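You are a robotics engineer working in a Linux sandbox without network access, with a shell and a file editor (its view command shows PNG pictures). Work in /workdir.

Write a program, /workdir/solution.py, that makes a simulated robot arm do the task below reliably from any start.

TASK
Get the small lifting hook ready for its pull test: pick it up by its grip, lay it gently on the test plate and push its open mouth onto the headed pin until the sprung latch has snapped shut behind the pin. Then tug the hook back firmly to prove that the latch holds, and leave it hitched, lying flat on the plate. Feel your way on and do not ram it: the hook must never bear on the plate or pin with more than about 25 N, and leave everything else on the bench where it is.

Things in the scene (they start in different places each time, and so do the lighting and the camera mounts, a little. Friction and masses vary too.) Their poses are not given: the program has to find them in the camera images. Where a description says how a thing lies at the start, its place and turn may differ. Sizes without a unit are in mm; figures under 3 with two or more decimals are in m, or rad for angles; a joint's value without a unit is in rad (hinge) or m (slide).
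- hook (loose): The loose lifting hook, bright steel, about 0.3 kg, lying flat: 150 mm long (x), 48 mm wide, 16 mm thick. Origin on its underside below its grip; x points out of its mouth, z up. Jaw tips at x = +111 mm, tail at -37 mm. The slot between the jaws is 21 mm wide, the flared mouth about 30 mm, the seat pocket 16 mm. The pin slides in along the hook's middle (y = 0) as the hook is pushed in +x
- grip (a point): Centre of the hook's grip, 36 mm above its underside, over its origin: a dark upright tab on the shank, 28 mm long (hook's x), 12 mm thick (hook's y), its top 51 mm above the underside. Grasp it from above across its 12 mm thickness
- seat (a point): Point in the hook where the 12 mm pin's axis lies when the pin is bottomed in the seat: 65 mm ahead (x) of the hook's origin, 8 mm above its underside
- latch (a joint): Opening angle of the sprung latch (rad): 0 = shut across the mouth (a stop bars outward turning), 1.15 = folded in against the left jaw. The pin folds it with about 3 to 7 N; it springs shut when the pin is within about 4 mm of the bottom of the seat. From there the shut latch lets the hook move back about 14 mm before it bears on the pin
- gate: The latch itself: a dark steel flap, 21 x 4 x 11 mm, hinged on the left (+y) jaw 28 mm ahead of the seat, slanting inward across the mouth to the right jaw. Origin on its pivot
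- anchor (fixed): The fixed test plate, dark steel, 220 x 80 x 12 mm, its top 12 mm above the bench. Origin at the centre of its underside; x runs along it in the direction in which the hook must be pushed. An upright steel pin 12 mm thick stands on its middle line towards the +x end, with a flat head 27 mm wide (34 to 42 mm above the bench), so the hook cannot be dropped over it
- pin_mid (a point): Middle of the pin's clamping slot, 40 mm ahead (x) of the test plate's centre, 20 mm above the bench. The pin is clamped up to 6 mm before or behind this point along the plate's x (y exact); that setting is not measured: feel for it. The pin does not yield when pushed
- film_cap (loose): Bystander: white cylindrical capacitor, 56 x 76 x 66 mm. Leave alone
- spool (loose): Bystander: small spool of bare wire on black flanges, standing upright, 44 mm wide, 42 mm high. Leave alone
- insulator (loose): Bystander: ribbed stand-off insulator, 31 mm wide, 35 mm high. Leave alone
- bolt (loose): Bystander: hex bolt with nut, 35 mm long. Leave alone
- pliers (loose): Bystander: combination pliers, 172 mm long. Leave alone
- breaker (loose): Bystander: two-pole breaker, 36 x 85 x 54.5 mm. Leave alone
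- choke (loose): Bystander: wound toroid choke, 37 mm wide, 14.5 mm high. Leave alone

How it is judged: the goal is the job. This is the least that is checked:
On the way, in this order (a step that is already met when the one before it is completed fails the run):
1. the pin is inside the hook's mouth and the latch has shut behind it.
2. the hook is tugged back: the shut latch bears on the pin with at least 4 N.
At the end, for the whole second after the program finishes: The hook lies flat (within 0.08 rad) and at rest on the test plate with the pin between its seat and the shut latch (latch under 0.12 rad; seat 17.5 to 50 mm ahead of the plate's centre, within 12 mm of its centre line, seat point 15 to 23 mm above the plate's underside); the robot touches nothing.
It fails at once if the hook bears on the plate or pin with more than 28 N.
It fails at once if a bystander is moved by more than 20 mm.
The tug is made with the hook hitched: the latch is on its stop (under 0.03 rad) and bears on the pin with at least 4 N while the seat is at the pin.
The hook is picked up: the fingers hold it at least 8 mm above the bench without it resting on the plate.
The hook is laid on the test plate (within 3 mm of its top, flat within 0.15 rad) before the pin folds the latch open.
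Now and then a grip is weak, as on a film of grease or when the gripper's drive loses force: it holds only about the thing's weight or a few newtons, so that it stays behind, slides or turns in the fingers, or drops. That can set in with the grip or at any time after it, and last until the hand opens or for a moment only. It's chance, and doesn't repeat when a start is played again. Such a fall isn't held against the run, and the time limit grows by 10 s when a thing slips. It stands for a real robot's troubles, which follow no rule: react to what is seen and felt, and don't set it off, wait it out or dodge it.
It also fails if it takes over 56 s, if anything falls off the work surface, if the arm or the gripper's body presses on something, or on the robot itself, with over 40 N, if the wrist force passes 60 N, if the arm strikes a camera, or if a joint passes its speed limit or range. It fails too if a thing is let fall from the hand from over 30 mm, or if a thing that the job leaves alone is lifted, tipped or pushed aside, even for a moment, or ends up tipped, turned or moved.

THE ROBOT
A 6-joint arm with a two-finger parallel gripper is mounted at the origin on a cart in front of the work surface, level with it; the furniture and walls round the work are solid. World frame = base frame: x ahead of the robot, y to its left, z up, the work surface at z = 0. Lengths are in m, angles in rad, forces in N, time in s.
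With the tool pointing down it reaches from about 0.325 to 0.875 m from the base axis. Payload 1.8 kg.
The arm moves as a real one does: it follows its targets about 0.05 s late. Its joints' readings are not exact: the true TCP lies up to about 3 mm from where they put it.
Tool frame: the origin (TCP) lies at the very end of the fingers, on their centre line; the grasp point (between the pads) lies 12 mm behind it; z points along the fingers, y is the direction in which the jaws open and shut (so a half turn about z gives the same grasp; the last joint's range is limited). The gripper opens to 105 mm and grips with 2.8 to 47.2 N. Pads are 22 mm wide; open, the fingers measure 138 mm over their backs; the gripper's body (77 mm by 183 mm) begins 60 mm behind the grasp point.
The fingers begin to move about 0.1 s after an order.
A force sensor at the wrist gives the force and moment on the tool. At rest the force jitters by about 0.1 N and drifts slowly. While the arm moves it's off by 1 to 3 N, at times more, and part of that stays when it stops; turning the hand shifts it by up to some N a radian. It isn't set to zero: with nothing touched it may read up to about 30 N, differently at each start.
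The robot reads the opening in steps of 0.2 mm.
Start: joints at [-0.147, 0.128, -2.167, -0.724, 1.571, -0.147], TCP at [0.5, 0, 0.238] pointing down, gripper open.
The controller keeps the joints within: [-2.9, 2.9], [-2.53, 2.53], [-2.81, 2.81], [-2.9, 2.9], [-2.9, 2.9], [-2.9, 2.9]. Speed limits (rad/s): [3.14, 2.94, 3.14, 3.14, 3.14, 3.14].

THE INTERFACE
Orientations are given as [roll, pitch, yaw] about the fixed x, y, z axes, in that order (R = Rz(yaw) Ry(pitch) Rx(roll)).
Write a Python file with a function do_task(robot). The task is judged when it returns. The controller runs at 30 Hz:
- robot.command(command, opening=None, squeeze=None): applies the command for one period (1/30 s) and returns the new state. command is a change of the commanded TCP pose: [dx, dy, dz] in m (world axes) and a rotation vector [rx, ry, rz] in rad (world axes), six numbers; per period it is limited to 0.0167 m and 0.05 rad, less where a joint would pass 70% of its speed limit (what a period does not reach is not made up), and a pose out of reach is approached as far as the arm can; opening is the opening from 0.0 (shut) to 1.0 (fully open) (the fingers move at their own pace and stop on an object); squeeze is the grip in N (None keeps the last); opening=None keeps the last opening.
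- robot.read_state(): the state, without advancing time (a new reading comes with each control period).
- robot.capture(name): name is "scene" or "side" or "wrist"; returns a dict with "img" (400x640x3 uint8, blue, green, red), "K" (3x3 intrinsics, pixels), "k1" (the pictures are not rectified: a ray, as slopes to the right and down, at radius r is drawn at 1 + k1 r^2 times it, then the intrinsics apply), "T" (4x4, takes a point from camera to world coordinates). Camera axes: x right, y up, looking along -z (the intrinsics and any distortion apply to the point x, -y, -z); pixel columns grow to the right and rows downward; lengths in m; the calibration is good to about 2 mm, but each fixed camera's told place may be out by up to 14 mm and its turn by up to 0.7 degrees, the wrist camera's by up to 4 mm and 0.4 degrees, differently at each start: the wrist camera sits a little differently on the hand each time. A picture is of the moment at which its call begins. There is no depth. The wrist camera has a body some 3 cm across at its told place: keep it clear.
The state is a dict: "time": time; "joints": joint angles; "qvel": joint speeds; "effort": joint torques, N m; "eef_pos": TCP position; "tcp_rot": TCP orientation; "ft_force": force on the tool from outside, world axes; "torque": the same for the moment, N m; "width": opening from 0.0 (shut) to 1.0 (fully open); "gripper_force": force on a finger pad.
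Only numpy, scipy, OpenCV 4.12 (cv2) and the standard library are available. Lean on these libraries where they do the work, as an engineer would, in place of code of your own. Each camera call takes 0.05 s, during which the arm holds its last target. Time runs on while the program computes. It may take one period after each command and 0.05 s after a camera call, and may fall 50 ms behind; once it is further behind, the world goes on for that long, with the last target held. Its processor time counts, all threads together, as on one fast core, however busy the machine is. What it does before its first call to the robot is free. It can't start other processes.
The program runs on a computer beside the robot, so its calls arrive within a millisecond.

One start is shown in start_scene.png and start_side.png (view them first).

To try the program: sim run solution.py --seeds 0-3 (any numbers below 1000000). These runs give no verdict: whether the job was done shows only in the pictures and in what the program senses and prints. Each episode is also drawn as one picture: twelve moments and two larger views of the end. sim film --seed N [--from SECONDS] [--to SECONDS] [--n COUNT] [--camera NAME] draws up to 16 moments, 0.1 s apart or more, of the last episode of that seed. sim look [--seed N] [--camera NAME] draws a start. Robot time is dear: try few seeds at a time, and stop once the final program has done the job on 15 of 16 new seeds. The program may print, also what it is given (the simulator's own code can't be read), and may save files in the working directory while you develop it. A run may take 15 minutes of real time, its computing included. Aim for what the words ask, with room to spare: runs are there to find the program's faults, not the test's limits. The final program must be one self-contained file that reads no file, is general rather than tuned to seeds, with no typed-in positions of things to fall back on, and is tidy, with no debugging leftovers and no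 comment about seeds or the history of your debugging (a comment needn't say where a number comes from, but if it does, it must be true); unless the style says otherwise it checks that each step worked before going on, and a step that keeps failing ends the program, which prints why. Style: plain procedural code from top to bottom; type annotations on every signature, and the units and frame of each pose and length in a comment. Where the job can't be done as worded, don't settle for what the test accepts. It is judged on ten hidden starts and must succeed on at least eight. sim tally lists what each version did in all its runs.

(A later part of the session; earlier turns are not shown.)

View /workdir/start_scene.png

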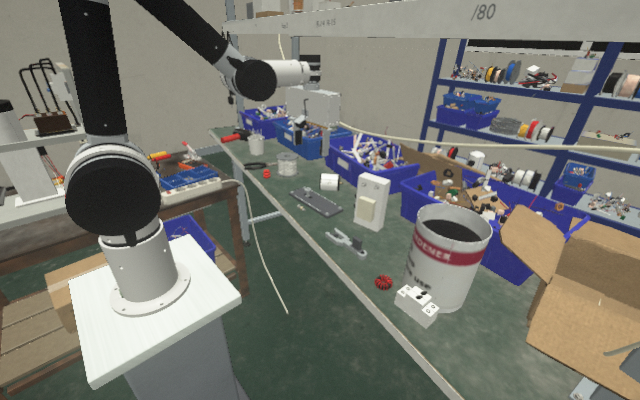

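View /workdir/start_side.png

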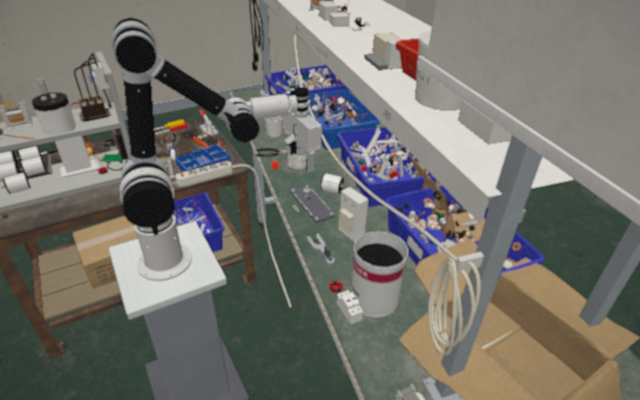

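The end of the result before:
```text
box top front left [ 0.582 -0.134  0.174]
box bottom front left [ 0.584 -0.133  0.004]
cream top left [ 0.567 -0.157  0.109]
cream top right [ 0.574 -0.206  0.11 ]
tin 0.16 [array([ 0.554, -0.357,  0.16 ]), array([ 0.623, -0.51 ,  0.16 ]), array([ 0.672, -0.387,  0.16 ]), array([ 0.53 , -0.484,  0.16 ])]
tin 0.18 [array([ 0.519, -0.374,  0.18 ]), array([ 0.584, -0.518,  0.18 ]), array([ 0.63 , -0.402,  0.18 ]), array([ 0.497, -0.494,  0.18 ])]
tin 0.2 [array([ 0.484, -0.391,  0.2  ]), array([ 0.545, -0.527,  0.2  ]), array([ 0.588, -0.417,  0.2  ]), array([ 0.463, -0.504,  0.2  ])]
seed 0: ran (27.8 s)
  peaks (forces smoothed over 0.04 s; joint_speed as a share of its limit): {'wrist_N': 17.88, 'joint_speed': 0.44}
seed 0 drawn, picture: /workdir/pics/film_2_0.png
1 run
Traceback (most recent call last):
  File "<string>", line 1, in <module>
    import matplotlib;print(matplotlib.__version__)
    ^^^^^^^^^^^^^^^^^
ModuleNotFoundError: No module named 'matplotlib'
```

```bash
cd /workdir; python3 -c "
from u import *
o,L=pickle.load(open('d/p1.pkl','rb'))
w=[c['img'] for n,c,s in o];print(len(w),[round(s['time'],1) for n,c,s in o])
while len(w)%3:w.append(w[0]*0)
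cv2.imwrite('m.png',np.vstack([np.hstack(w[i:i+3]) for i in range(0,len(w),3)][:4]))
cv2.imwrite('m2.png',np.vstack([np.hstack(w[i:i+3]) for i in range(0,len(w),3)][4:]))
np.set_printoptions(linewidth=200,suppress=True,precision=2)
for r in L[::4]:
  print('%5.2f'%r[0],(r[1:4]*1000).round(1),'err',((r[5:8]-r[1:4])*1000).round(1),'rot',np.array([(r[8]%6.28319-3.14159),r[9],r[10]-r[4]]).round(4)*1000,'F',r[11:14]-L[0,11:14],'M',((r[14:17]-L[0,14:17])*1000).round(),'%.1f %.1f'%(r[17]*105,r[18]))
"
```

View /workdir/m.png

View /workdir/m2.png

```text
22 [1.4, 3.7, 5.0, 6.2, 7.2, 8.5, 0.0, 10.5, 11.9, 14.8, 15.4, 16.3, 17.2, 18.1, 19.0, 19.9, 20.8, 21.3, 23.4, 24.4, 25.2, 26.5]
 0.03 [499.4   0.1 237.6] err [0. 0. 0.] rot [ 0.3  2.1 -0. ] F [0. 0. 0.] M [0. 0. 0.] 105.0 0.0
 0.17 [497.3  -1.  236.3] err [2.1 1.1 1.3] rot [0.3 2.1 0. ] F [-0.1  -0.06  0.08] M [-4. -1.  5.] 105.0 0.0
 0.30 [489.7  -4.8 231.5] err [6.4 3.5 3.4] rot [-0.  -0.3  4.1] F [0.07 0.32 0.54] M [ 21. -37.   7.] 105.0 0.0
 0.43 [477.1 -11.2 223.4] err [6.4 3.9 3.5] rot [0.3 1.5 3.4] F [-0.2  -0.2   0.41] M [16. -1.  1.] 105.0 0.0
 0.57 [462.4 -18.7 214.2] err [6.7 3.8 4.2] rot [0.1 0.4 2.8] F [-0.2   0.35 -0.79] M [-6. -2. 12.] 105.0 0.0
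 0.70 [449.7 -25.1 206.1] err [5.3 3.  3.5] rot [0.2 0.7 2.1] F [-1.01 -0.17 -0.01] M [-11.   6.  12.] 105.0 0.0
 0.83 [442.1 -28.9 201.3] err [3.  1.6 2. ] rot [0.2 0.9 1.3] F [-0.95 -0.41  0.08] M [-5. 29. 12.] 105.0 0.0
 0.97 [440. -30. 200.] err [0.9 0.3 0.8] rot [0.2 0.9 0.2] F [-0.61 -0.47 -0.18] M [-6. 23. 10.] 105.0 0.0
 1.10 [440. -30. 200.] err [0.8 0.  0.9] rot [0.  0.1 0.2] F [-0.13  0.02 -0.  ] M [  6. -10.  -2.] 105.0 0.0
 1.23 [440. -30. 200.] err [0.8 0.  1. ] rot [-0.  -0.2  0.3] F [-0.2  -0.12 -0.16] M [14. -9.  0.] 105.0 0.0
 1.37 [440. -30. 200.] err [0.9 0.  1.1] rot [-0.1 -0.5  0.3] F [-0.31  0.34  0.13] M [ 1. -9.  8.] 105.0 0.0
 1.55 [440.  -30.1 200. ] err [0.9 0.1 1.2] rot [-0.2 -0.7  0.1] F [-0.03 -0.07 -0.01] M [10. -2. -1.] 105.0 0.0
 1.68 [440.3 -32.6 199.2] err [0.6 1.4 2.1] rot [-0.4 -1.9 -3.9] F [-0.35  0.5  -0.26] M [23. -3.  6.] 87.3 0.0
 1.82 [441.3 -40.5 196.7] err [0.4 3.5 5.4] rot [ -2.2  -7.6 -11.5] F [-0.39  0.47 -0.09] M [31. 20.  5.] 62.5 0.0
 1.95 [443.1 -55.4 192.1] err [-0.2  6.2  6.7] rot [ -3.2  -8.5 -20.3] F [0.49 0.47 0.04] M [37. -4. -2.] 48.3 0.0
 2.08 [445.8 -76.9 185.3] err [-2.5  9.1  5.6] rot [ -2.   -3.9 -28.9] F [-0.62  0.16  0.31] M [22. -2. -3.] 47.3 0.0
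 2.22 [ 449.1 -103.8  176.9] err [-5.1 11.8  4.1] rot [  0.9   1.2 -35.8] F [-1.6  -0.21  0.26] M [ 22.   8. -10.] 47.3 0.0
 2.35 [ 452.8 -134.   167.4] err [-4.9 12.7  4.5] rot [  1.1   1.  -39.7] F [-0.72  0.19 -0.13] M [ 19. -14.  -4.] 47.3 0.0
 2.48 [ 456.6 -164.8  157.8] err [-4.9 12.7  4.3] rot [  2.    1.2 -40.3] F [-1.42 -0.29 -0.12] M [ -4. -23.  -9.] 47.3 0.0
 2.62 [ 460.1 -193.6  148.7] err [-4.8 11.7  3.8] rot [  2.9   1.2 -37.5] F [-1.2  -0.45 -0.23] M [ -0. -29. -12.] 47.3 0.0
 2.75 [ 463.1 -218.1  141.1] err [-4.6 10.   3. ] rot [  3.9   1.  -31.6] F [-0.88  0.29 -0.84] M [-18. -35. -20.] 47.3 0.0
 2.88 [ 465.4 -236.3  135.3] err [-4.3  7.6  2.1] rot [  4.6   0.6 -23.3] F [-1.25 -1.24  0.08] M [-11. -30. -15.] 47.3 0.0
 3.02 [ 466.8 -247.7  131.8] err [-4.   5.2  1.2] rot [  4.8   0.3 -14.2] F [-1.81 -1.65  0.6 ] M [-16. -41. -28.] 47.3 0.0
 3.15 [ 467.4 -252.6  130.3] err [-3.4  2.9  0.8] rot [ 4.2  0.1 -6.1] F [-1.38 -0.56 -0.48] M [  5. -24. -26.] 47.3 0.0
 3.28 [ 467.5 -253.4  130. ] err [-1.3  0.9  1.2] rot [ 1.2 -0.  -0.9] F [-1.47 -0.39  0.07] M [  7. -38. -20.] 47.3 0.0
 3.42 [ 467.5 -253.4  130. ] err [-0.4  0.2  1.3] rot [ 0.1 -0.  -0.4] F [-1.52 -0.33  0.05] M [ 21. -34. -31.] 47.3 0.0
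 3.55 [ 467.5 -253.4  130. ] err [ 0.  -0.1  1.2] rot [-0.1 -0.  -0.4] F [-1.46 -0.43  0.09] M [ 23. -20. -45.] 47.3 0.0
 3.68 [ 467.5 -253.4  130. ] err [ 0.2 -0.2  1. ] rot [ 0.  -0.  -0.5] F [-1.55 -0.18  0.01] M [  9. -35. -15.] 47.3 0.0
 3.87 [ 467.5 -253.4  127.9] err [ 0.5 -0.5  2.8] rot [-1.  -0.  -0.4] F [-1.54 -0.32  0.06] M [ 28. -30. -23.] 47.3 0.0
 4.00 [ 467.5 -253.4  117.4] err [ 3.  -2.3  9.3] rot [-9.8 -0.1 -0.4] F [-2.11  0.05  0.47] M [ 34. -14. -30.] 47.3 0.0
 4.13 [ 467.5 -253.4  100. ] err [ 5.2 -3.9 12.4] rot [-14.3  -0.1  -0.4] F [-1.2  -1.85  0.45] M [ 30. -45. -25.] 47.3 0.0
 4.27 [ 467.5 -253.4   82.6] err [ 4.4 -3.3  9.1] rot [-9.3 -0.1 -0.4] F [-1.24 -0.87  0.11] M [ 28. -26. -30.] 47.3 0.0
 4.40 [ 467.5 -253.4   72.1] err [ 3.4 -2.6  3.6] rot [-4.1 -0.  -0.5] F [-1.83 -0.22 -0.24] M [  9. -45. -19.] 47.3 0.0
 4.53 [ 467.5 -253.4   70. ] err [ 1.7 -1.3 -0. ] rot [-0.1 -0.  -0.4] F [-1.54 -0.15 -0.56] M [ 22. -28. -40.] 47.3 0.0
 4.67 [ 467.5 -253.4   70. ] err [ 0.9 -0.8 -0.5] rot [ 1.1 -0.  -0.4] F [-1.45 -0.78 -0.1 ] M [  9. -13. -20.] 47.3 0.0
 4.80 [ 467.5 -253.4   70. ] err [ 0.3 -0.3 -0.9] rot [ 2.5  0.  -0.5] F [-1.36 -0.37 -0.05] M [ 16. -26. -29.] 47.3 0.0
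 4.93 [ 467.5 -253.4   70. ] err [ 0.2 -0.2 -0.6] rot [ 2.3  0.  -0.4] F [-1.32 -0.14  0.01] M [ -2. -24. -36.] 47.3 0.0
 5.12 [ 467.5 -253.4   68.4] err [ 0.4 -0.4  2.2] rot [ 0.  -0.  -0.4] F [-1.87 -0.26 -0.58] M [ 39. -16. -38.] 47.3 0.0
 5.25 [ 467.5 -253.4   60.3] err [ 2.6 -2.  10.6] rot [-12.7  -0.1  -0.4] F [-1.52 -1.21  1.13] M [  3. -32. -16.] 47.3 0.0
 5.38 [ 467.5 -253.4   47. ] err [ 2.  -1.6 10.2] rot [-9.1 -0.1 -0.4] F [-1.42 -0.16  0.23] M [ 14. -28. -23.] 47.3 0.0
 5.52 [ 467.5 -253.4   33.7] err [-0.1 -0.   5.5] rot [ 0.1 -0.  -0.5] F [-1.98 -0.93  0.49] M [  9. -38. -24.] 47.3 0.0
 5.65 [ 467.5 -253.4   25.6] err [-1.9  1.3  0.8] rot [ 6.3  0.  -0.4] F [-1.84 -0.26  0.02] M [ 22. -21. -26.] 47.3 0.0
 5.78 [ 467.5 -253.4   24. ] err [-2.6  1.8 -1.7] rot [ 8.1  0.1 -0.4] F [-1.42 -0.52 -0.17] M [ 19. -40. -31.] 47.3 0.0
 5.92 [ 467.5 -253.4   24. ] err [-1.8  1.2 -1.1] rot [ 5.7  0.  -0.4] F [-1.13 -0.42  0.22] M [ 19. -48. -17.] 47.3 0.0
 6.05 [ 467.5 -253.4   24. ] err [-0.7  0.4 -0.5] rot [ 3.3  0.  -0.5] F [-1.5  -0.46  0.17] M [ 13. -40. -27.] 47.3 0.0
 6.18 [ 467.5 -253.4   24. ] err [-0.3  0.1 -0.3] rot [ 2.4  0.  -0.4] F [-1.55 -0.34  0.11] M [  8. -30. -36.] 47.3 0.0
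 6.37 [ 467.5 -253.4   24. ] err [-0.1 -0.  -0.1] rot [ 1.8 -0.  -0.4] F [-1.55 -0.37 -0.01] M [  9. -35. -29.] 45.0 0.0
 6.50 [ 467.5 -253.4   24. ] err [ 0.  -0.1 -0.1] rot [ 1.6  0.  -0.4] F [-1.37 -0.12  0.01] M [ 18. -35. -33.] 23.5 0.0
 6.63 [ 467.5 -253.4   24. ] err [ 0.2 -0.2  0. ] rot [ 1.2  0.  -0.9] F [-1.48 -0.16  0.86] M [-17. -57. -35.] 11.7 44.7
 6.77 [ 467.5 -253.4   24. ] err [ 0.1 -0.2  0.1] rot [ 1.3  0.  -0.9] F [-1.27 -0.36 -2.68] M [-15. -92. -54.] 11.7 44.7
 6.90 [ 467.5 -253.4   24. ] err [ 0.3 -0.3  0.5] rot [ 0.4  0.1 -0.9] F [-1.76 -0.44 -3.51] M [-107.   62.  -23.] 11.7 44.7
 7.03 [ 467.5 -253.4   24. ] err [ 0.4 -0.4  0.8] rot [-0.1  0.1 -0.8] F [-1.4  -0.56 -3.8 ] M [-105.   66.  -30.] 11.7 44.7
 7.17 [ 467.5 -253.4   24. ] err [ 0.4 -0.5  0.9] rot [-0.3  0.1 -0.9] F [-1.52 -0.21 -3.7 ] M [-97.  63. -30.] 11.7 44.7
 7.35 [ 467.5 -253.4   24.5] err [ 0.5 -0.5  0.6] rot [-0.6  0.1 -0.9] F [-1.36  0.01 -3.76] M [-98.  71. -29.] 11.7 44.7
 7.48 [ 467.5 -253.4   28.7] err [ 1.4 -1.2 -0.7] rot [-4.7  0.1 -0.9] F [-1.1  -0.3  -3.91] M [-131.   25.  -24.] 11.7 44.7
 7.62 [ 467.5 -253.4   37.1] err [ 1.8 -1.5 -1.7] rot [-4.1  0.  -0.9] F [-1.57 -0.28 -4.34] M [-102.   72.  -29.] 11.7 44.7
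 7.75 [ 467.5 -253.4   46.5] err [ 3.1 -2.4  0.4] rot [-8.1  0.  -0.9] F [-1.87 -0.24 -3.59] M [-111.   64.  -36.] 11.7 44.7
 7.88 [ 467.5 -253.4   53. ] err [ 3.3 -2.6  2.9] rot [-9.8 -0.  -0.8] F [-1.25 -0.47 -2.98] M [-112.   48.  -29.] 11.7 44.7
 8.02 [ 467.5 -253.4   55. ] err [ 1.9 -1.5  3.1] rot [-5.8  0.  -0.9] F [-1.51 -0.61 -3.39] M [-98.  55. -23.] 11.7 44.7
 8.15 [ 467.5 -253.4   55. ] err [ 1.2 -1.   2.5] rot [-3.4  0.  -0.9] F [-1.44 -0.25 -3.7 ] M [-95.  67. -27.] 11.7 44.7
 8.28 [ 467.5 -253.4   55. ] err [ 1.  -0.9  2.4] rot [-3.   0.1 -0.8] F [-1.43 -0.4  -3.88] M [-103.   60.  -24.] 11.7 44.7
 8.42 [ 467.5 -253.4   55. ] err [ 1.1 -0.5  2.4] rot [-2.8  0.1 -0.2] F [-1.44 -0.48 -3.71] M [-125.   72.  -25.] 11.7 44.7
 8.65 [ 467.5 -252.9   55. ] err [ 1.3 -0.3  2.3] rot [-2.5  0.1 -0.3] F [-1.31 -0.89 -3.87] M [-108.   52.  -32.] 11.7 44.7
 8.78 [ 467.5 -248.3   55. ] err [ 0.4 -2.1  1.2] rot [ 1.5  0.1 -6.6] F [-0.64 -0.93 -3.62] M [-193.   40.  -33.] 11.7 44.7
 8.92 [ 467.5 -236.5   55. ] err [-1.2 -4.  -1.4] rot [  8.9   0.1 -13.8] F [-1.87 -1.12 -3.42] M [-184.   47.  -31.] 11.7 44.7
 9.05 [ 467.5 -217.    55. ] err [-1.5 -6.2 -3.3] rot [ 10.4  -0.2 -19.9] F [-2.23 -1.7  -3.84] M [-188.   52.  -22.] 11.7 44.7
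 9.18 [ 467.5 -191.6   55. ] err [-1.2 -7.9 -2.6] rot [  8.4  -0.4 -24. ] F [-1.55 -1.29 -3.63] M [-163.   27.  -24.] 11.7 44.7
 9.32 [ 467.5 -163.1   55. ] err [-0.8 -8.6 -1.5] rot [  6.3  -0.4 -25.5] F [-1.53 -0.91 -4.12] M [-125.   16.  -32.] 11.7 44.7
 9.45 [ 467.5 -135.    55. ] err [-0.9 -7.9 -1.5] rot [  6.6  -0.6 -23.7] F [-1.57 -0.52 -3.15] M [-102.    1.  -28.] 11.7 44.7
 9.58 [ 467.5 -110.9   55. ] err [-1.  -5.9 -1.6] rot [  6.8  -0.8 -18.6] F [-1.37 -0.5  -3.74] M [-70.  -3. -34.] 11.7 44.7
 9.72 [467.5 -93.2  55. ] err [-0.9 -3.3 -1.4] rot [  6.3  -0.9 -11.3] F [-2.42 -0.49 -4.27] M [-46.  -6. -28.] 11.7 44.7
 9.85 [467.5 -83.3  55. ] err [-0.2 -1.1 -0.4] rot [ 3.4 -0.5 -4.4] F [-1.76 -0.38 -3.35] M [-53. -32. -21.] 11.7 44.7
 9.98 [467.5 -80.1  55. ] err [0.3 0.2 0.4] rot [ 1.3 -0.2  0.2] F [-2.07 -0.5  -3.87] M [-79. -26. -37.] 11.7 44.7
10.12 [467.5 -80.   55. ] err [0.5 0.4 0.7] rot [ 0.6 -0.   0.9] F [-1.62 -1.18 -3.7 ] M [-128.  -14.  -18.] 11.7 44.7
10.25 [467.5 -80.   55. ] err [0.5 0.3 0.7] rot [ 0.5 -0.   0.9] F [-2.09 -1.08 -3.54] M [-117.   -8.  -27.] 11.7 44.7
10.38 [467.5 -80.   55. ] err [0.5 0.3 0.8] rot [0.3 0.  0.9] F [-2.02 -1.09 -3.72] M [-123.  -13.  -25.] 11.7 44.7
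10.57 [467.6 -79.7  55. ] err [0.4 0.  0.8] rot [0.2 0.  0.9] F [-1.99 -1.22 -3.8 ] M [-126.  -21.  -32.] 11.7 44.7
10.70 [469.9 -73.3  55. ] err [-1.6 -4.5  0.8] rot [ 0.2  0.1 -0.7] F [-1.47 -2.28 -3.26] M [-230.    6.  -26.] 11.7 44.7
10.83 [476.2 -55.7  55. ] err [-4.5 -8.2  1.3] rot [-1.3  0.3 -3.1] F [-2.59 -2.22 -3.77] M [-195.   32.  -25.] 11.7 44.7
10.97 [485.7 -29.3  55. ] err [ -4.4 -10.4   2.5] rot [-4.3  0.4 -1.8] F [-1.76 -1.16 -3.97] M [-162.    8.  -26.] 11.7 44.7
11.10 [495.9  -0.9  55. ] err [-3.4 -9.8  4.5] rot [-8.4  0.1  0. ] F [-1.72 -1.68 -4.13] M [-92.  -2. -30.] 11.7 44.7
11.23 [504.1  21.7  55. ] err [-1.7 -6.4  6. ] rot [-11.6  -0.5   2.3] F [-1.74  0.48 -3.51] M [-29. -39. -31.] 11.7 44.7
11.37 [508.4  33.6  55. ] err [-0.3 -1.8  4.9] rot [-8.8 -0.7  3.3] F [-1.77 -0.28 -3.69] M [-15. -42. -25.] 11.7 44.7
11.50 [509.2  35.8  55. ] err [0.5 0.6 2.6] rot [-4.  -0.3  2.3] F [-1.76 -0.53 -4.37] M [-70. -37. -17.] 11.7 44.7
11.63 [509.2  35.8  55. ] err [0.2 0.6 1.5] rot [-1.2 -0.   1.6] F [-2.01 -1.09 -3.44] M [-109.   -6.  -29.] 11.7 44.7
11.77 [509.2  35.8  55. ] err [0.4 0.6 1.2] rot [-0.8  0.   1.5] F [-1.8  -1.1  -3.73] M [-124.  -15.  -18.] 11.7 44.7
11.90 [509.2  35.8  55. ] err [0.5 0.6 1.1] rot [-0.5  0.   1.4] F [-1.65 -1.01 -3.81] M [-128.  -11.  -31.] 11.7 44.7
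12.08 [509.2  35.8  53.8] err [0.2 0.6 1.2] rot [1.5 0.2 1.4] F [-1.65 -0.99 -3.57] M [-116.  -21.  -34.] 11.7 44.7
12.22 [509.2  35.8  52.6] err [-0.9  0.7 -0.1] rot [6.4 0.7 1.4] F [-1.93 -0.91 -3.63] M [-127.  -30.  -33.] 11.7 44.7
12.35 [509.2  35.8  51.4] err [-0.8  0.7 -0. ] rot [5.9 0.6 1.3] F [-1.64 -0.78 -3.76] M [-116.  -34.  -35.] 11.7 44.7
12.48 [509.2  35.8  50.2] err [-0.2  0.6  0.6] rot [3.1 0.4 1.4] F [-1.86 -0.75 -3.47] M [-120.  -29.  -33.] 11.7 44.7
12.62 [509.2  35.8  49. ] err [-0.   0.6  0.9] rot [1.9 0.2 1.4] F [-1.75 -0.84 -3.46] M [-110.  -24.  -25.] 11.7 44.7
12.75 [509.2  35.8  47.8] err [0.  0.6 1. ] rot [1.4 0.2 1.4] F [-2.06 -1.   -3.45] M [-107.  -26.  -28.] 11.7 44.7
12.88 [509.2  35.8  46.6] err [0.3 0.6 1.1] rot [0.8 0.2 1.4] F [-1.79 -0.83 -3.59] M [-121.  -25.  -44.] 11.7 44.7
13.02 [509.2  35.8  45.4] err [0.9 0.5 1.4] rot [-0.6  0.   1.3] F [-1.54 -1.06 -3.66] M [-127.  -26.  -22.] 11.7 44.7
13.15 [509.2  35.8  44.2] err [0.8 0.6 1.4] rot [-0.5  0.   1.4] F [-1.54 -1.07 -3.66] M [-113.  -26.  -21.] 11.7 44.7
13.28 [509.2  35.8  43. ] err [0.7 0.6 1.4] rot [-0.4  0.   1.3] F [-1.91 -1.13 -3.73] M [-134.  -16.  -25.] 11.7 44.7
13.42 [509.2  35.8  41.8] err [0.6 0.6 1.3] rot [-0.1  0.   1.4] F [-1.87 -0.83 -3.6 ] M [-116.  -11.  -30.] 11.7 44.7
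13.55 [509.2  35.8  40.6] err [0.5 0.4 1.2] rot [0.1 0.1 1. ] F [-1.92 -0.92 -3.71] M [-138.   -5.  -15.] 11.7 44.7
13.68 [509.2  35.8  39.4] err [ 0.4 -0.3  1.2] rot [ 0.3  0.1 -0.4] F [-1.6  -0.85 -3.64] M [-129.  -12.  -31.] 11.7 44.7
13.82 [509.2  35.8  38.2] err [ 0.3 -0.3  1.1] rot [ 0.5  0.1 -0.5] F [-1.71 -1.08 -3.69] M [-110.  -18.  -25.] 11.7 44.7
13.95 [509.2  35.8  37. ] err [ 0.2 -0.3  1.1] rot [ 0.8  0.1 -0.5] F [-2.19 -0.83 -3.54] M [-115.  -12.  -39.] 11.7 44.7
14.08 [509.2  35.8  35.8] err [ 0.9 -0.4  1.4] rot [-0.6  0.  -0.5] F [-1.78 -0.78 -3.32] M [-105.  -33.  -44.] 11.7 44.7
14.22 [509.2  35.8  34.6] err [ 0.8 -0.4  1.4] rot [-0.6 -0.  -0.5] F [-1.96 -1.27 -2.56] M [-57.   2. -29.] 11.7 44.7
14.35 [509.2  35.8  34.3] err [ 1.4 -0.4  1.7] rot [-3.4 -0.3 -0.1] F [-3.64 -0.98  5.89] M [ 12. 433.  24.] 11.7 44.7
14.48 [509.2  35.8  34.3] err [ 1.4 -0.4  1.6] rot [-3.4 -0.3 -0.1] F [-3.67 -0.86  5.76] M [ 14. 422.  23.] 11.7 44.7
14.62 [509.2  35.8  34.3] err [ 1.4 -0.4  1.7] rot [-3.4 -0.3 -0.1] F [-3.58 -0.89  5.91] M [ -1. 414.  23.] 11.7 44.7
14.75 [509.2  35.8  34.3] err [ 1.4 -0.4  1.7] rot [-3.4 -0.3 -0.1] F [-3.75 -1.    5.86] M [ 11. 423.  13.] 11.7 44.7
14.93 [509.2  35.8  34.9] err [ 1.4 -0.4  1.1] rot [-3.4 -0.3 -0.1] F [-3.61 -0.91  5.76] M [  4. 414.  18.] 11.7 44.7
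15.07 [509.2  35.8  35. ] err [ 1.4 -0.4  1. ] rot [-3.4 -0.3 -0.1] F [-3.68 -0.79  5.7 ] M [ -4. 421.  17.] 11.7 44.7
15.20 [509.2  35.8  35. ] err [ 1.4 -0.4  0.9] rot [-3.3 -0.3 -0.1] F [-3.81 -1.04  5.79] M [  5. 403.  13.] 11.7 44.7
15.33 [509.2  35.8  35. ] err [ 1.4 -0.4  0.9] rot [-3.4 -0.3 -0.1] F [-3.54 -0.82  5.82] M [ -0. 420.  20.] 11.7 44.7
15.52 [509.3  36.8  35. ] err [ 1.3 -1.4  1. ] rot [-3.4 -0.3 -1.2] F [-3.32 -1.17  5.23] M [ -2. 305.  20.] 11.7 44.7
15.65 [509.7  38.8  35. ] err [ 1.5 -3.4  1.1] rot [-4.3 -0.4 -5.2] F [-1.7  -1.22 -3.19] M [-63.  19. -24.] 11.7 44.7
15.78 [510.   40.7  35. ] err [ 1.4 -4.4  1. ] rot [-3.4 -0.3 -7.3] F [-1.54 -1.25 -2.12] M [-81.   5. -31.] 11.7 44.7
15.92 [510.3  42.7  35. ] err [ 1.4 -3.   1. ] rot [-2.7 -0.2 -4.4] F [-1.74 -1.94  0.62] M [-181.   33.  -27.] 11.7 44.7
16.05 [510.6  44.7  35. ] err [ 1.2 -1.8  1. ] rot [-2.2 -0.1 -2. ] F [-2.   -2.68  3.13] M [-262.   58.  -19.] 11.7 44.7
16.18 [511.   46.7  35. ] err [ 1.1 -1.2  1. ] rot [-1.8  0.  -0.8] F [-2.14 -3.07  5.1 ] M [-359.   75.  -28.] 11.7 44.7
16.37 [511.3  48.6  35. ] err [ 1.  -0.5  1. ] rot [-1.5  0.1  0. ] F [-1.97 -3.26  5.34] M [-373.   62.  -23.] 11.7 44.7
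16.50 [511.6  50.6  35. ] err [ 0.8 -1.   1. ] rot [-1.2  0.1 -0.4] F [-2.02 -2.85  4.78] M [-341.   65.  -32.] 11.7 44.7
16.63 [512.   52.6  35. ] err [ 0.7 -0.9  1. ] rot [-0.9  0.1 -0.3] F [-2.04 -3.01  5.04] M [-340.   49.  -25.] 11.7 44.7
16.77 [512.3  54.6  35. ] err [ 0.6 -0.8  1. ] rot [-0.6  0.2 -0.1] F [-2.26 -3.04  4.9 ] M [-341.   29.  -19.] 11.7 44.7
16.90 [512.6  56.5  35. ] err [ 0.5 -0.7  1. ] rot [-0.3  0.2 -0. ] F [-1.67 -2.7   4.45] M [-320.    0.  -29.] 11.7 44.7
17.03 [513.   58.5  35. ] err [ 0.4 -0.7  1. ] rot [0.  0.2 0. ] F [-2.06 -2.76  3.72] M [-267.  -11.  -29.] 11.7 44.7
17.17 [513.3  60.5  35. ] err [ 0.3 -0.7  1. ] rot [0.3 0.2 0.1] F [-2.02 -2.29  2.26] M [-213.  -29.  -28.] 11.7 44.7
17.35 [513.6  62.4  35. ] err [ 0.2 -0.7  1. ] rot [ 0.5  0.2 -0. ] F [-1.9  -1.97 -0.33] M [-134.  -62.  -33.] 11.7 44.7
17.48 [513.9  64.4  35. ] err [ 0.1 -0.6  1. ] rot [0.8 0.2 0.1] F [-1.83 -1.38 -2.49] M [-64. -52. -30.] 11.7 44.7
17.62 [514.3  66.4  35. ] err [ 0.2 -0.6  1.2] rot [0.4 0.1 0.2] F [-1.82 -1.03 -3.46] M [-101.  -29.  -25.] 11.7 44.7
17.75 [514.6  68.4  35. ] err [ 0.4 -0.6  1.4] rot [-0.1  0.   0.2] F [-1.98 -1.   -3.93] M [-123.  -28.  -28.] 11.7 44.7
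17.88 [514.9  70.3  35. ] err [ 0.7 -0.6  1.7] rot [-1.1 -0.1  0.1] F [-1.88 -0.83 -3.82] M [-116.   -9.  -25.] 11.7 44.7
18.02 [515.3  72.3  35. ] err [ 0.8 -0.7  1.7] rot [-1.4 -0.2  0.1] F [-2.18 -0.9  -3.88] M [-121.  -19.  -29.] 11.7 44.7
18.20 [515.6  74.3  35. ] err [ 0.6 -0.8  1.1] rot [-0.7 -0.1 -0.1] F [-2.04 -1.48 -2.9 ] M [-63.  18. -11.] 11.7 44.7
18.33 [515.9  76.3  35. ] err [ 0.6 -0.8  1. ] rot [-0.4 -0.  -0.2] F [-1.62 -1.6  -2.19] M [-64. -21. -40.] 11.7 44.7
18.47 [516.3  78.2  35. ] err [ 0.6 -0.7  1. ] rot [-0.4 -0.  -0. ] F [-1.81 -1.51 -2.23] M [-69. -13. -22.] 11.7 44.7
18.60 [516.6  80.2  35. ] err [ 0.5 -1.1  1. ] rot [-0.4  0.4 -0.3] F [-3.96 -4.69  0.34] M [-674.  289.   73.] 11.7 44.7
18.73 [516.9  82.2  35. ] err [ 0.5 -1.1  1. ] rot [-0.3  0.4 -0.2] F [-4.24 -4.9   1.29] M [-723.  420.  142.] 11.7 44.7
18.87 [517.2  84.1  35. ] err [ 0.5 -0.9  1. ] rot [-0.4  0.4  0.1] F [-4.81 -4.9   1.9 ] M [-730.  509.  191.] 11.7 44.8
19.05 [517.6  86.1  35. ] err [ 0.5 -0.7  1. ] rot [-0.4  0.4  0.3] F [-4.89 -5.25  2.58] M [-706.  560.  195.] 11.7 44.8
19.18 [517.9  88.1  35. ] err [ 0.5 -0.8  1. ] rot [-0.4  0.3  0.2] F [-5.49 -4.82  2.95] M [-642.  601.  220.] 11.7 44.8
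19.32 [518.2  90.1  35. ] err [ 0.5 -0.7  1. ] rot [-0.4  0.3  0.3] F [-5.32 -4.45  2.72] M [-603.  600.  209.] 11.7 44.8
19.45 [518.6  92.   35. ] err [ 0.5 -0.7  1. ] rot [-0.4  0.3  0.3] F [-5.57 -4.    3.4 ] M [-554.  614.  202.] 11.7 44.8
19.58 [518.9  94.   35. ] err [ 0.6 -0.7  1. ] rot [-0.5  0.2  0.2] F [-4.92 -3.83  3.43] M [-513.  573.  211.] 11.7 44.8
19.72 [519.2  96.   35. ] err [ 0.6 -0.7  1. ] rot [-0.5  0.2  0.1] F [-5.24 -3.77  4.01] M [-499.  558.  185.] 11.7 44.8
19.90 [519.6  98.   35. ] err [ 0.6 -0.2  1. ] rot [-0.4 -0.5  0.3] F [-5.15 -3.65  3.97] M [-507.  524.  169.] 11.7 44.8
20.03 [519.9  99.9  35. ] err [ 0.6 -0.6  1. ] rot [-0.3 -0.5 -0.1] F [-4.82 -3.28  4.21] M [-427.  544.  183.] 11.7 44.8
20.17 [520.2 101.9  35. ] err [ 0.6 -0.5  1. ] rot [-0.3 -0.6  0.2] F [-4.89 -2.24  4.73] M [-245.  543.  179.] 11.7 44.8
20.30 [520.5 103.9  35. ] err [ 0.6 -0.1  1.1] rot [-0.2 -1.4  0.3] F [-2.99 -1.14  3.2 ] M [-65. 172.  36.] 11.7 44.7
20.43 [520.9 105.8  35. ] err [ 0.8 -0.4  1. ] rot [-0.5 -1.2 -0.6] F [-2.02 -2.5   2.7 ] M [-317.   48.  -25.] 11.7 44.7
20.57 [521.2 107.8  35. ] err [ 0.8 -0.6  1.1] rot [-0.4 -1.3 -0.6] F [-1.94 -2.51  2.76] M [-319.   24.  -11.] 11.7 44.7
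20.70 [521.5 109.8  35. ] err [ 0.6 -1.5  1. ] rot [-0.7  1.2 -0.9] F [ -5.79 -10.95   7.65] M [-1745.   725.    47.] 11.7 44.7
20.88 [521.6 110.3  35. ] err [ 0.6 -1.9  1. ] rot [-0.6  2.3 -2. ] F [ -9.04 -12.67  11.72] M [-1962.  1277.   173.] 11.7 44.8
21.02 [521.6 110.3  35. ] err [ 0.6 -1.9  1. ] rot [-0.6  2.3 -2. ] F [ -9.16 -12.5   11.75] M [-1952.  1281.   170.] 11.7 44.8
21.15 [521.6 110.3  35. ] err [ 0.6 -1.9  1. ] rot [-0.7  2.3 -2. ] F [ -8.64 -12.36  11.26] M [-1937.  1237.   175.] 11.7 44.8
21.28 [521.6 110.3  35. ] err [ 0.6 -1.9  1. ] rot [-0.7  2.3 -2. ] F [ -8.43 -12.18  11.11] M [-1915.  1178.   178.] 11.7 44.8
21.47 [521.4 108.7  35. ] err [ 0.9 -0.3  1. ] rot [-0.6  2.3 -2. ] F [ -8.28 -12.32  10.71] M [-1894.  1128.   168.] 11.7 44.8
21.60 [521.1 107.1  35. ] err [1.1 1.2 1. ] rot [-0.7  2.2 -1.6] F [ -7.58 -12.18  10.67] M [-1879.  1058.   147.] 11.7 44.7
21.73 [520.8 105.5  35. ] err [1.4 3.1 1. ] rot [-0.4  1.3  0.7] F [-1.34 -1.97  1.26] M [-172. -164.  -95.] 11.9 26.9
21.87 [520.6 104.   35. ] err [1.7 4.7 1. ] rot [-0.2  0.5  5. ] F [ 0.7  -1.05 -0.08] M [ -20. -498. -201.] 11.9 25.2
22.00 [520.3 102.4  35. ] err [1.8 4.  0.8] rot [ 0.6 -0.8  4.8] F [-0.63  0.82  2.19] M [ 275. -369. -114.] 11.9 25.1
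22.13 [520.  100.8  35. ] err [1.2 2.2 0.5] rot [ 0.8 -0.7  2. ] F [0.49 0.34 1.79] M [ 253. -539. -174.] 11.9 25.1
22.27 [519.8  99.2  35. ] err [0.8 1.2 0.2] rot [ 1.4 -0.6  0.3] F [0.92 0.58 1.86] M [ 248. -629. -207.] 11.9 25.1
22.40 [519.5  97.7  35. ] err [0.7 0.8 0.1] rot [ 1.  -0.8 -0.1] F [0.55 1.21 4.14] M [ 346. -577. -194.] 11.7 45.0
22.53 [519.2  96.1  35. ] err [0.8 0.7 0.1] rot [ 0.6 -0.9  0. ] F [0.6  1.67 6.44] M [ 437. -522. -181.] 11.7 45.0
22.67 [519.   94.5  35. ] err [0.8 0.8 0.1] rot [ 0.3 -1.   0.2] F [-0.18  1.71  8.17] M [ 503. -397. -154.] 11.7 45.0
22.80 [518.7  92.9  35. ] err [0.9 0.9 0.1] rot [-0.  -1.2  0.5] F [-0.25  2.4   9.42] M [ 599. -322. -123.] 11.7 45.0
22.93 [518.5  91.7  35. ] err [1.  1.8 0.1] rot [ 0.1 -3.8  1.3] F [ 3.14 10.14  6.04] M [1815. -992. -232.] 11.7 45.0
23.07 [518.5  91.7  35. ] err [1.  1.7 0.1] rot [-0.  -4.   1.3] F [3.12 9.79 5.68] M [ 1838. -1013.  -252.] 11.7 45.0
23.20 [518.5  91.7  35. ] err [1.  1.7 0.1] rot [-0.  -4.   1.4] F [3.2  9.78 5.86] M [1809. -997. -257.] 11.7 45.0
23.33 [518.5  91.7  35. ] err [1.  1.7 0.1] rot [-0.  -4.   1.4] F [3.25 9.85 5.77] M [ 1817. -1006.  -265.] 11.7 45.0
23.52 [518.5  91.8  35. ] err [1.  1.6 0.1] rot [ 0.  -4.   1.4] F [3.09 9.84 5.82] M [1785. -984. -259.] 11.7 45.0
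23.65 [518.8  93.3  35. ] err [0.7 0.2 0.1] rot [-0.  -4.   1.4] F [3.12 9.29 5.88] M [1765. -986. -254.] 11.7 45.0
23.78 [519.2  95.6  35. ] err [ 0.4 -2.2  0.1] rot [-0.  -4.  -0.2] F [3.27 9.48 6.13] M [1748. -968. -173.] 11.7 45.0
23.92 [519.3  96.7  35. ] err [ 0.2 -3.2  0.1] rot [-0.  -3.8 -2.8] F [2.6  8.26 6.41] M [1571. -878. -104.] 11.7 45.0
24.05 [519.3  96.7  35. ] err [ 0.2 -3.3  0.1] rot [-0.  -3.8 -3.2] F [2.65 8.25 6.33] M [1535. -874. -106.] 11.7 45.0
24.18 [519.3  96.7  35. ] err [ 0.2 -3.3  0.1] rot [-0.  -3.8 -3.2] F [2.45 8.19 6.41] M [1539. -872.  -97.] 11.7 45.0
24.32 [519.3  96.7  35. ] err [ 0.2 -3.3  0.1] rot [ 0.  -3.8 -3.2] F [2.44 8.26 6.41] M [1514. -856. -104.] 11.7 45.0
24.50 [519.3  96.7  35. ] err [ 0.2 -3.3  0.1] rot [-0.  -3.8 -3.2] F [2.34 7.9  6.59] M [1515. -833. -113.] 11.7 45.0
24.63 [519.3  96.7  35. ] err [-0.1 -3.6 -0.1] rot [ 0.5 -2.2 -4.6] F [-1.76 -0.43  0.25] M [ 51. -51. -35.] 29.3 0.0
24.77 [519.3  96.7  35. ] err [-0.9 -3.6 -0.8] rot [ 3.5 -0.2 -5.2] F [-2.02 -1.09 -0.02] M [ 11. -53. -34.] 45.8 0.0
24.90 [519.3  96.7  35. ] err [-1.5 -1.8 -1.1] rot [ 4.9  0.5 -2.4] F [-1.83 -0.81  0.06] M [ 44. -47. -26.] 47.1 0.0
25.03 [519.3  96.7  35. ] err [-1.9 -0.8 -1.3] rot [ 5.6  0.9 -0.7] F [-1.69 -0.76  0.  ] M [ 27. -45. -35.] 47.3 0.0
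25.17 [519.3  96.7  35. ] err [-1.1 -0.3 -0.4] rot [3.5 0.6 0. ] F [-1.76 -1.   -0.03] M [ 45. -52. -37.] 47.3 0.0
25.35 [519.3  96.7  36.1] err [ 0.3 -0.1 -0.2] rot [0.4 0.  0.1] F [-1.98 -1.01  0.26] M [ 45. -54. -34.] 47.3 0.0
25.48 [519.3  96.7  45.7] err [-0.4 -0.1 -5.9] rot [4.9 1.  0.1] F [-1.81 -0.69 -0.76] M [ 28. -47. -31.] 47.3 0.0
25.62 [519.3  96.7  64.6] err [ 0.6 -0.1 -8. ] rot [3.1 0.6 0.1] F [-1.49 -1.29 -0.52] M [ 34. -49. -28.] 47.3 0.0
25.75 [519.3  96.7  85.7] err [ 0.7 -0.1 -5.9] rot [-0.2 -0.1  0.1] F [-2.25 -0.74  1.13] M [ 26. -54. -34.] 47.3 0.0
25.88 [519.3  96.7 100.5] err [ 1.2 -0.1 -0.4] rot [-4.7 -1.   0.1] F [-1.77 -0.85  0.7 ] M [ 45. -39. -44.] 47.3 0.0
26.02 [519.3  96.7 105. ] err [ 1.7 -0.   4. ] rot [-6.9 -1.5  0.1] F [-1.87 -0.97  0.82] M [ 32. -49. -34.] 47.3 0.0
26.15 [519.3  96.7 105. ] err [ 1.2 -0.   3.6] rot [-4.7 -1.   0.1] F [-1.76 -1.09  0.15] M [ 25. -38. -40.] 47.3 0.0
26.28 [519.3  96.7 105. ] err [ 1.2 -0.   3.4] rot [-4.2 -0.9  0.1] F [-1.99 -0.71  0.1 ] M [ 35. -32. -37.] 47.3 0.0
26.42 [519.3  96.7 105. ] err [ 0.7 -0.1  1.9] rot [-1.4 -0.3  0.1] F [-1.65 -1.11  0.04] M [ 38. -36. -41.] 47.3 0.0
```

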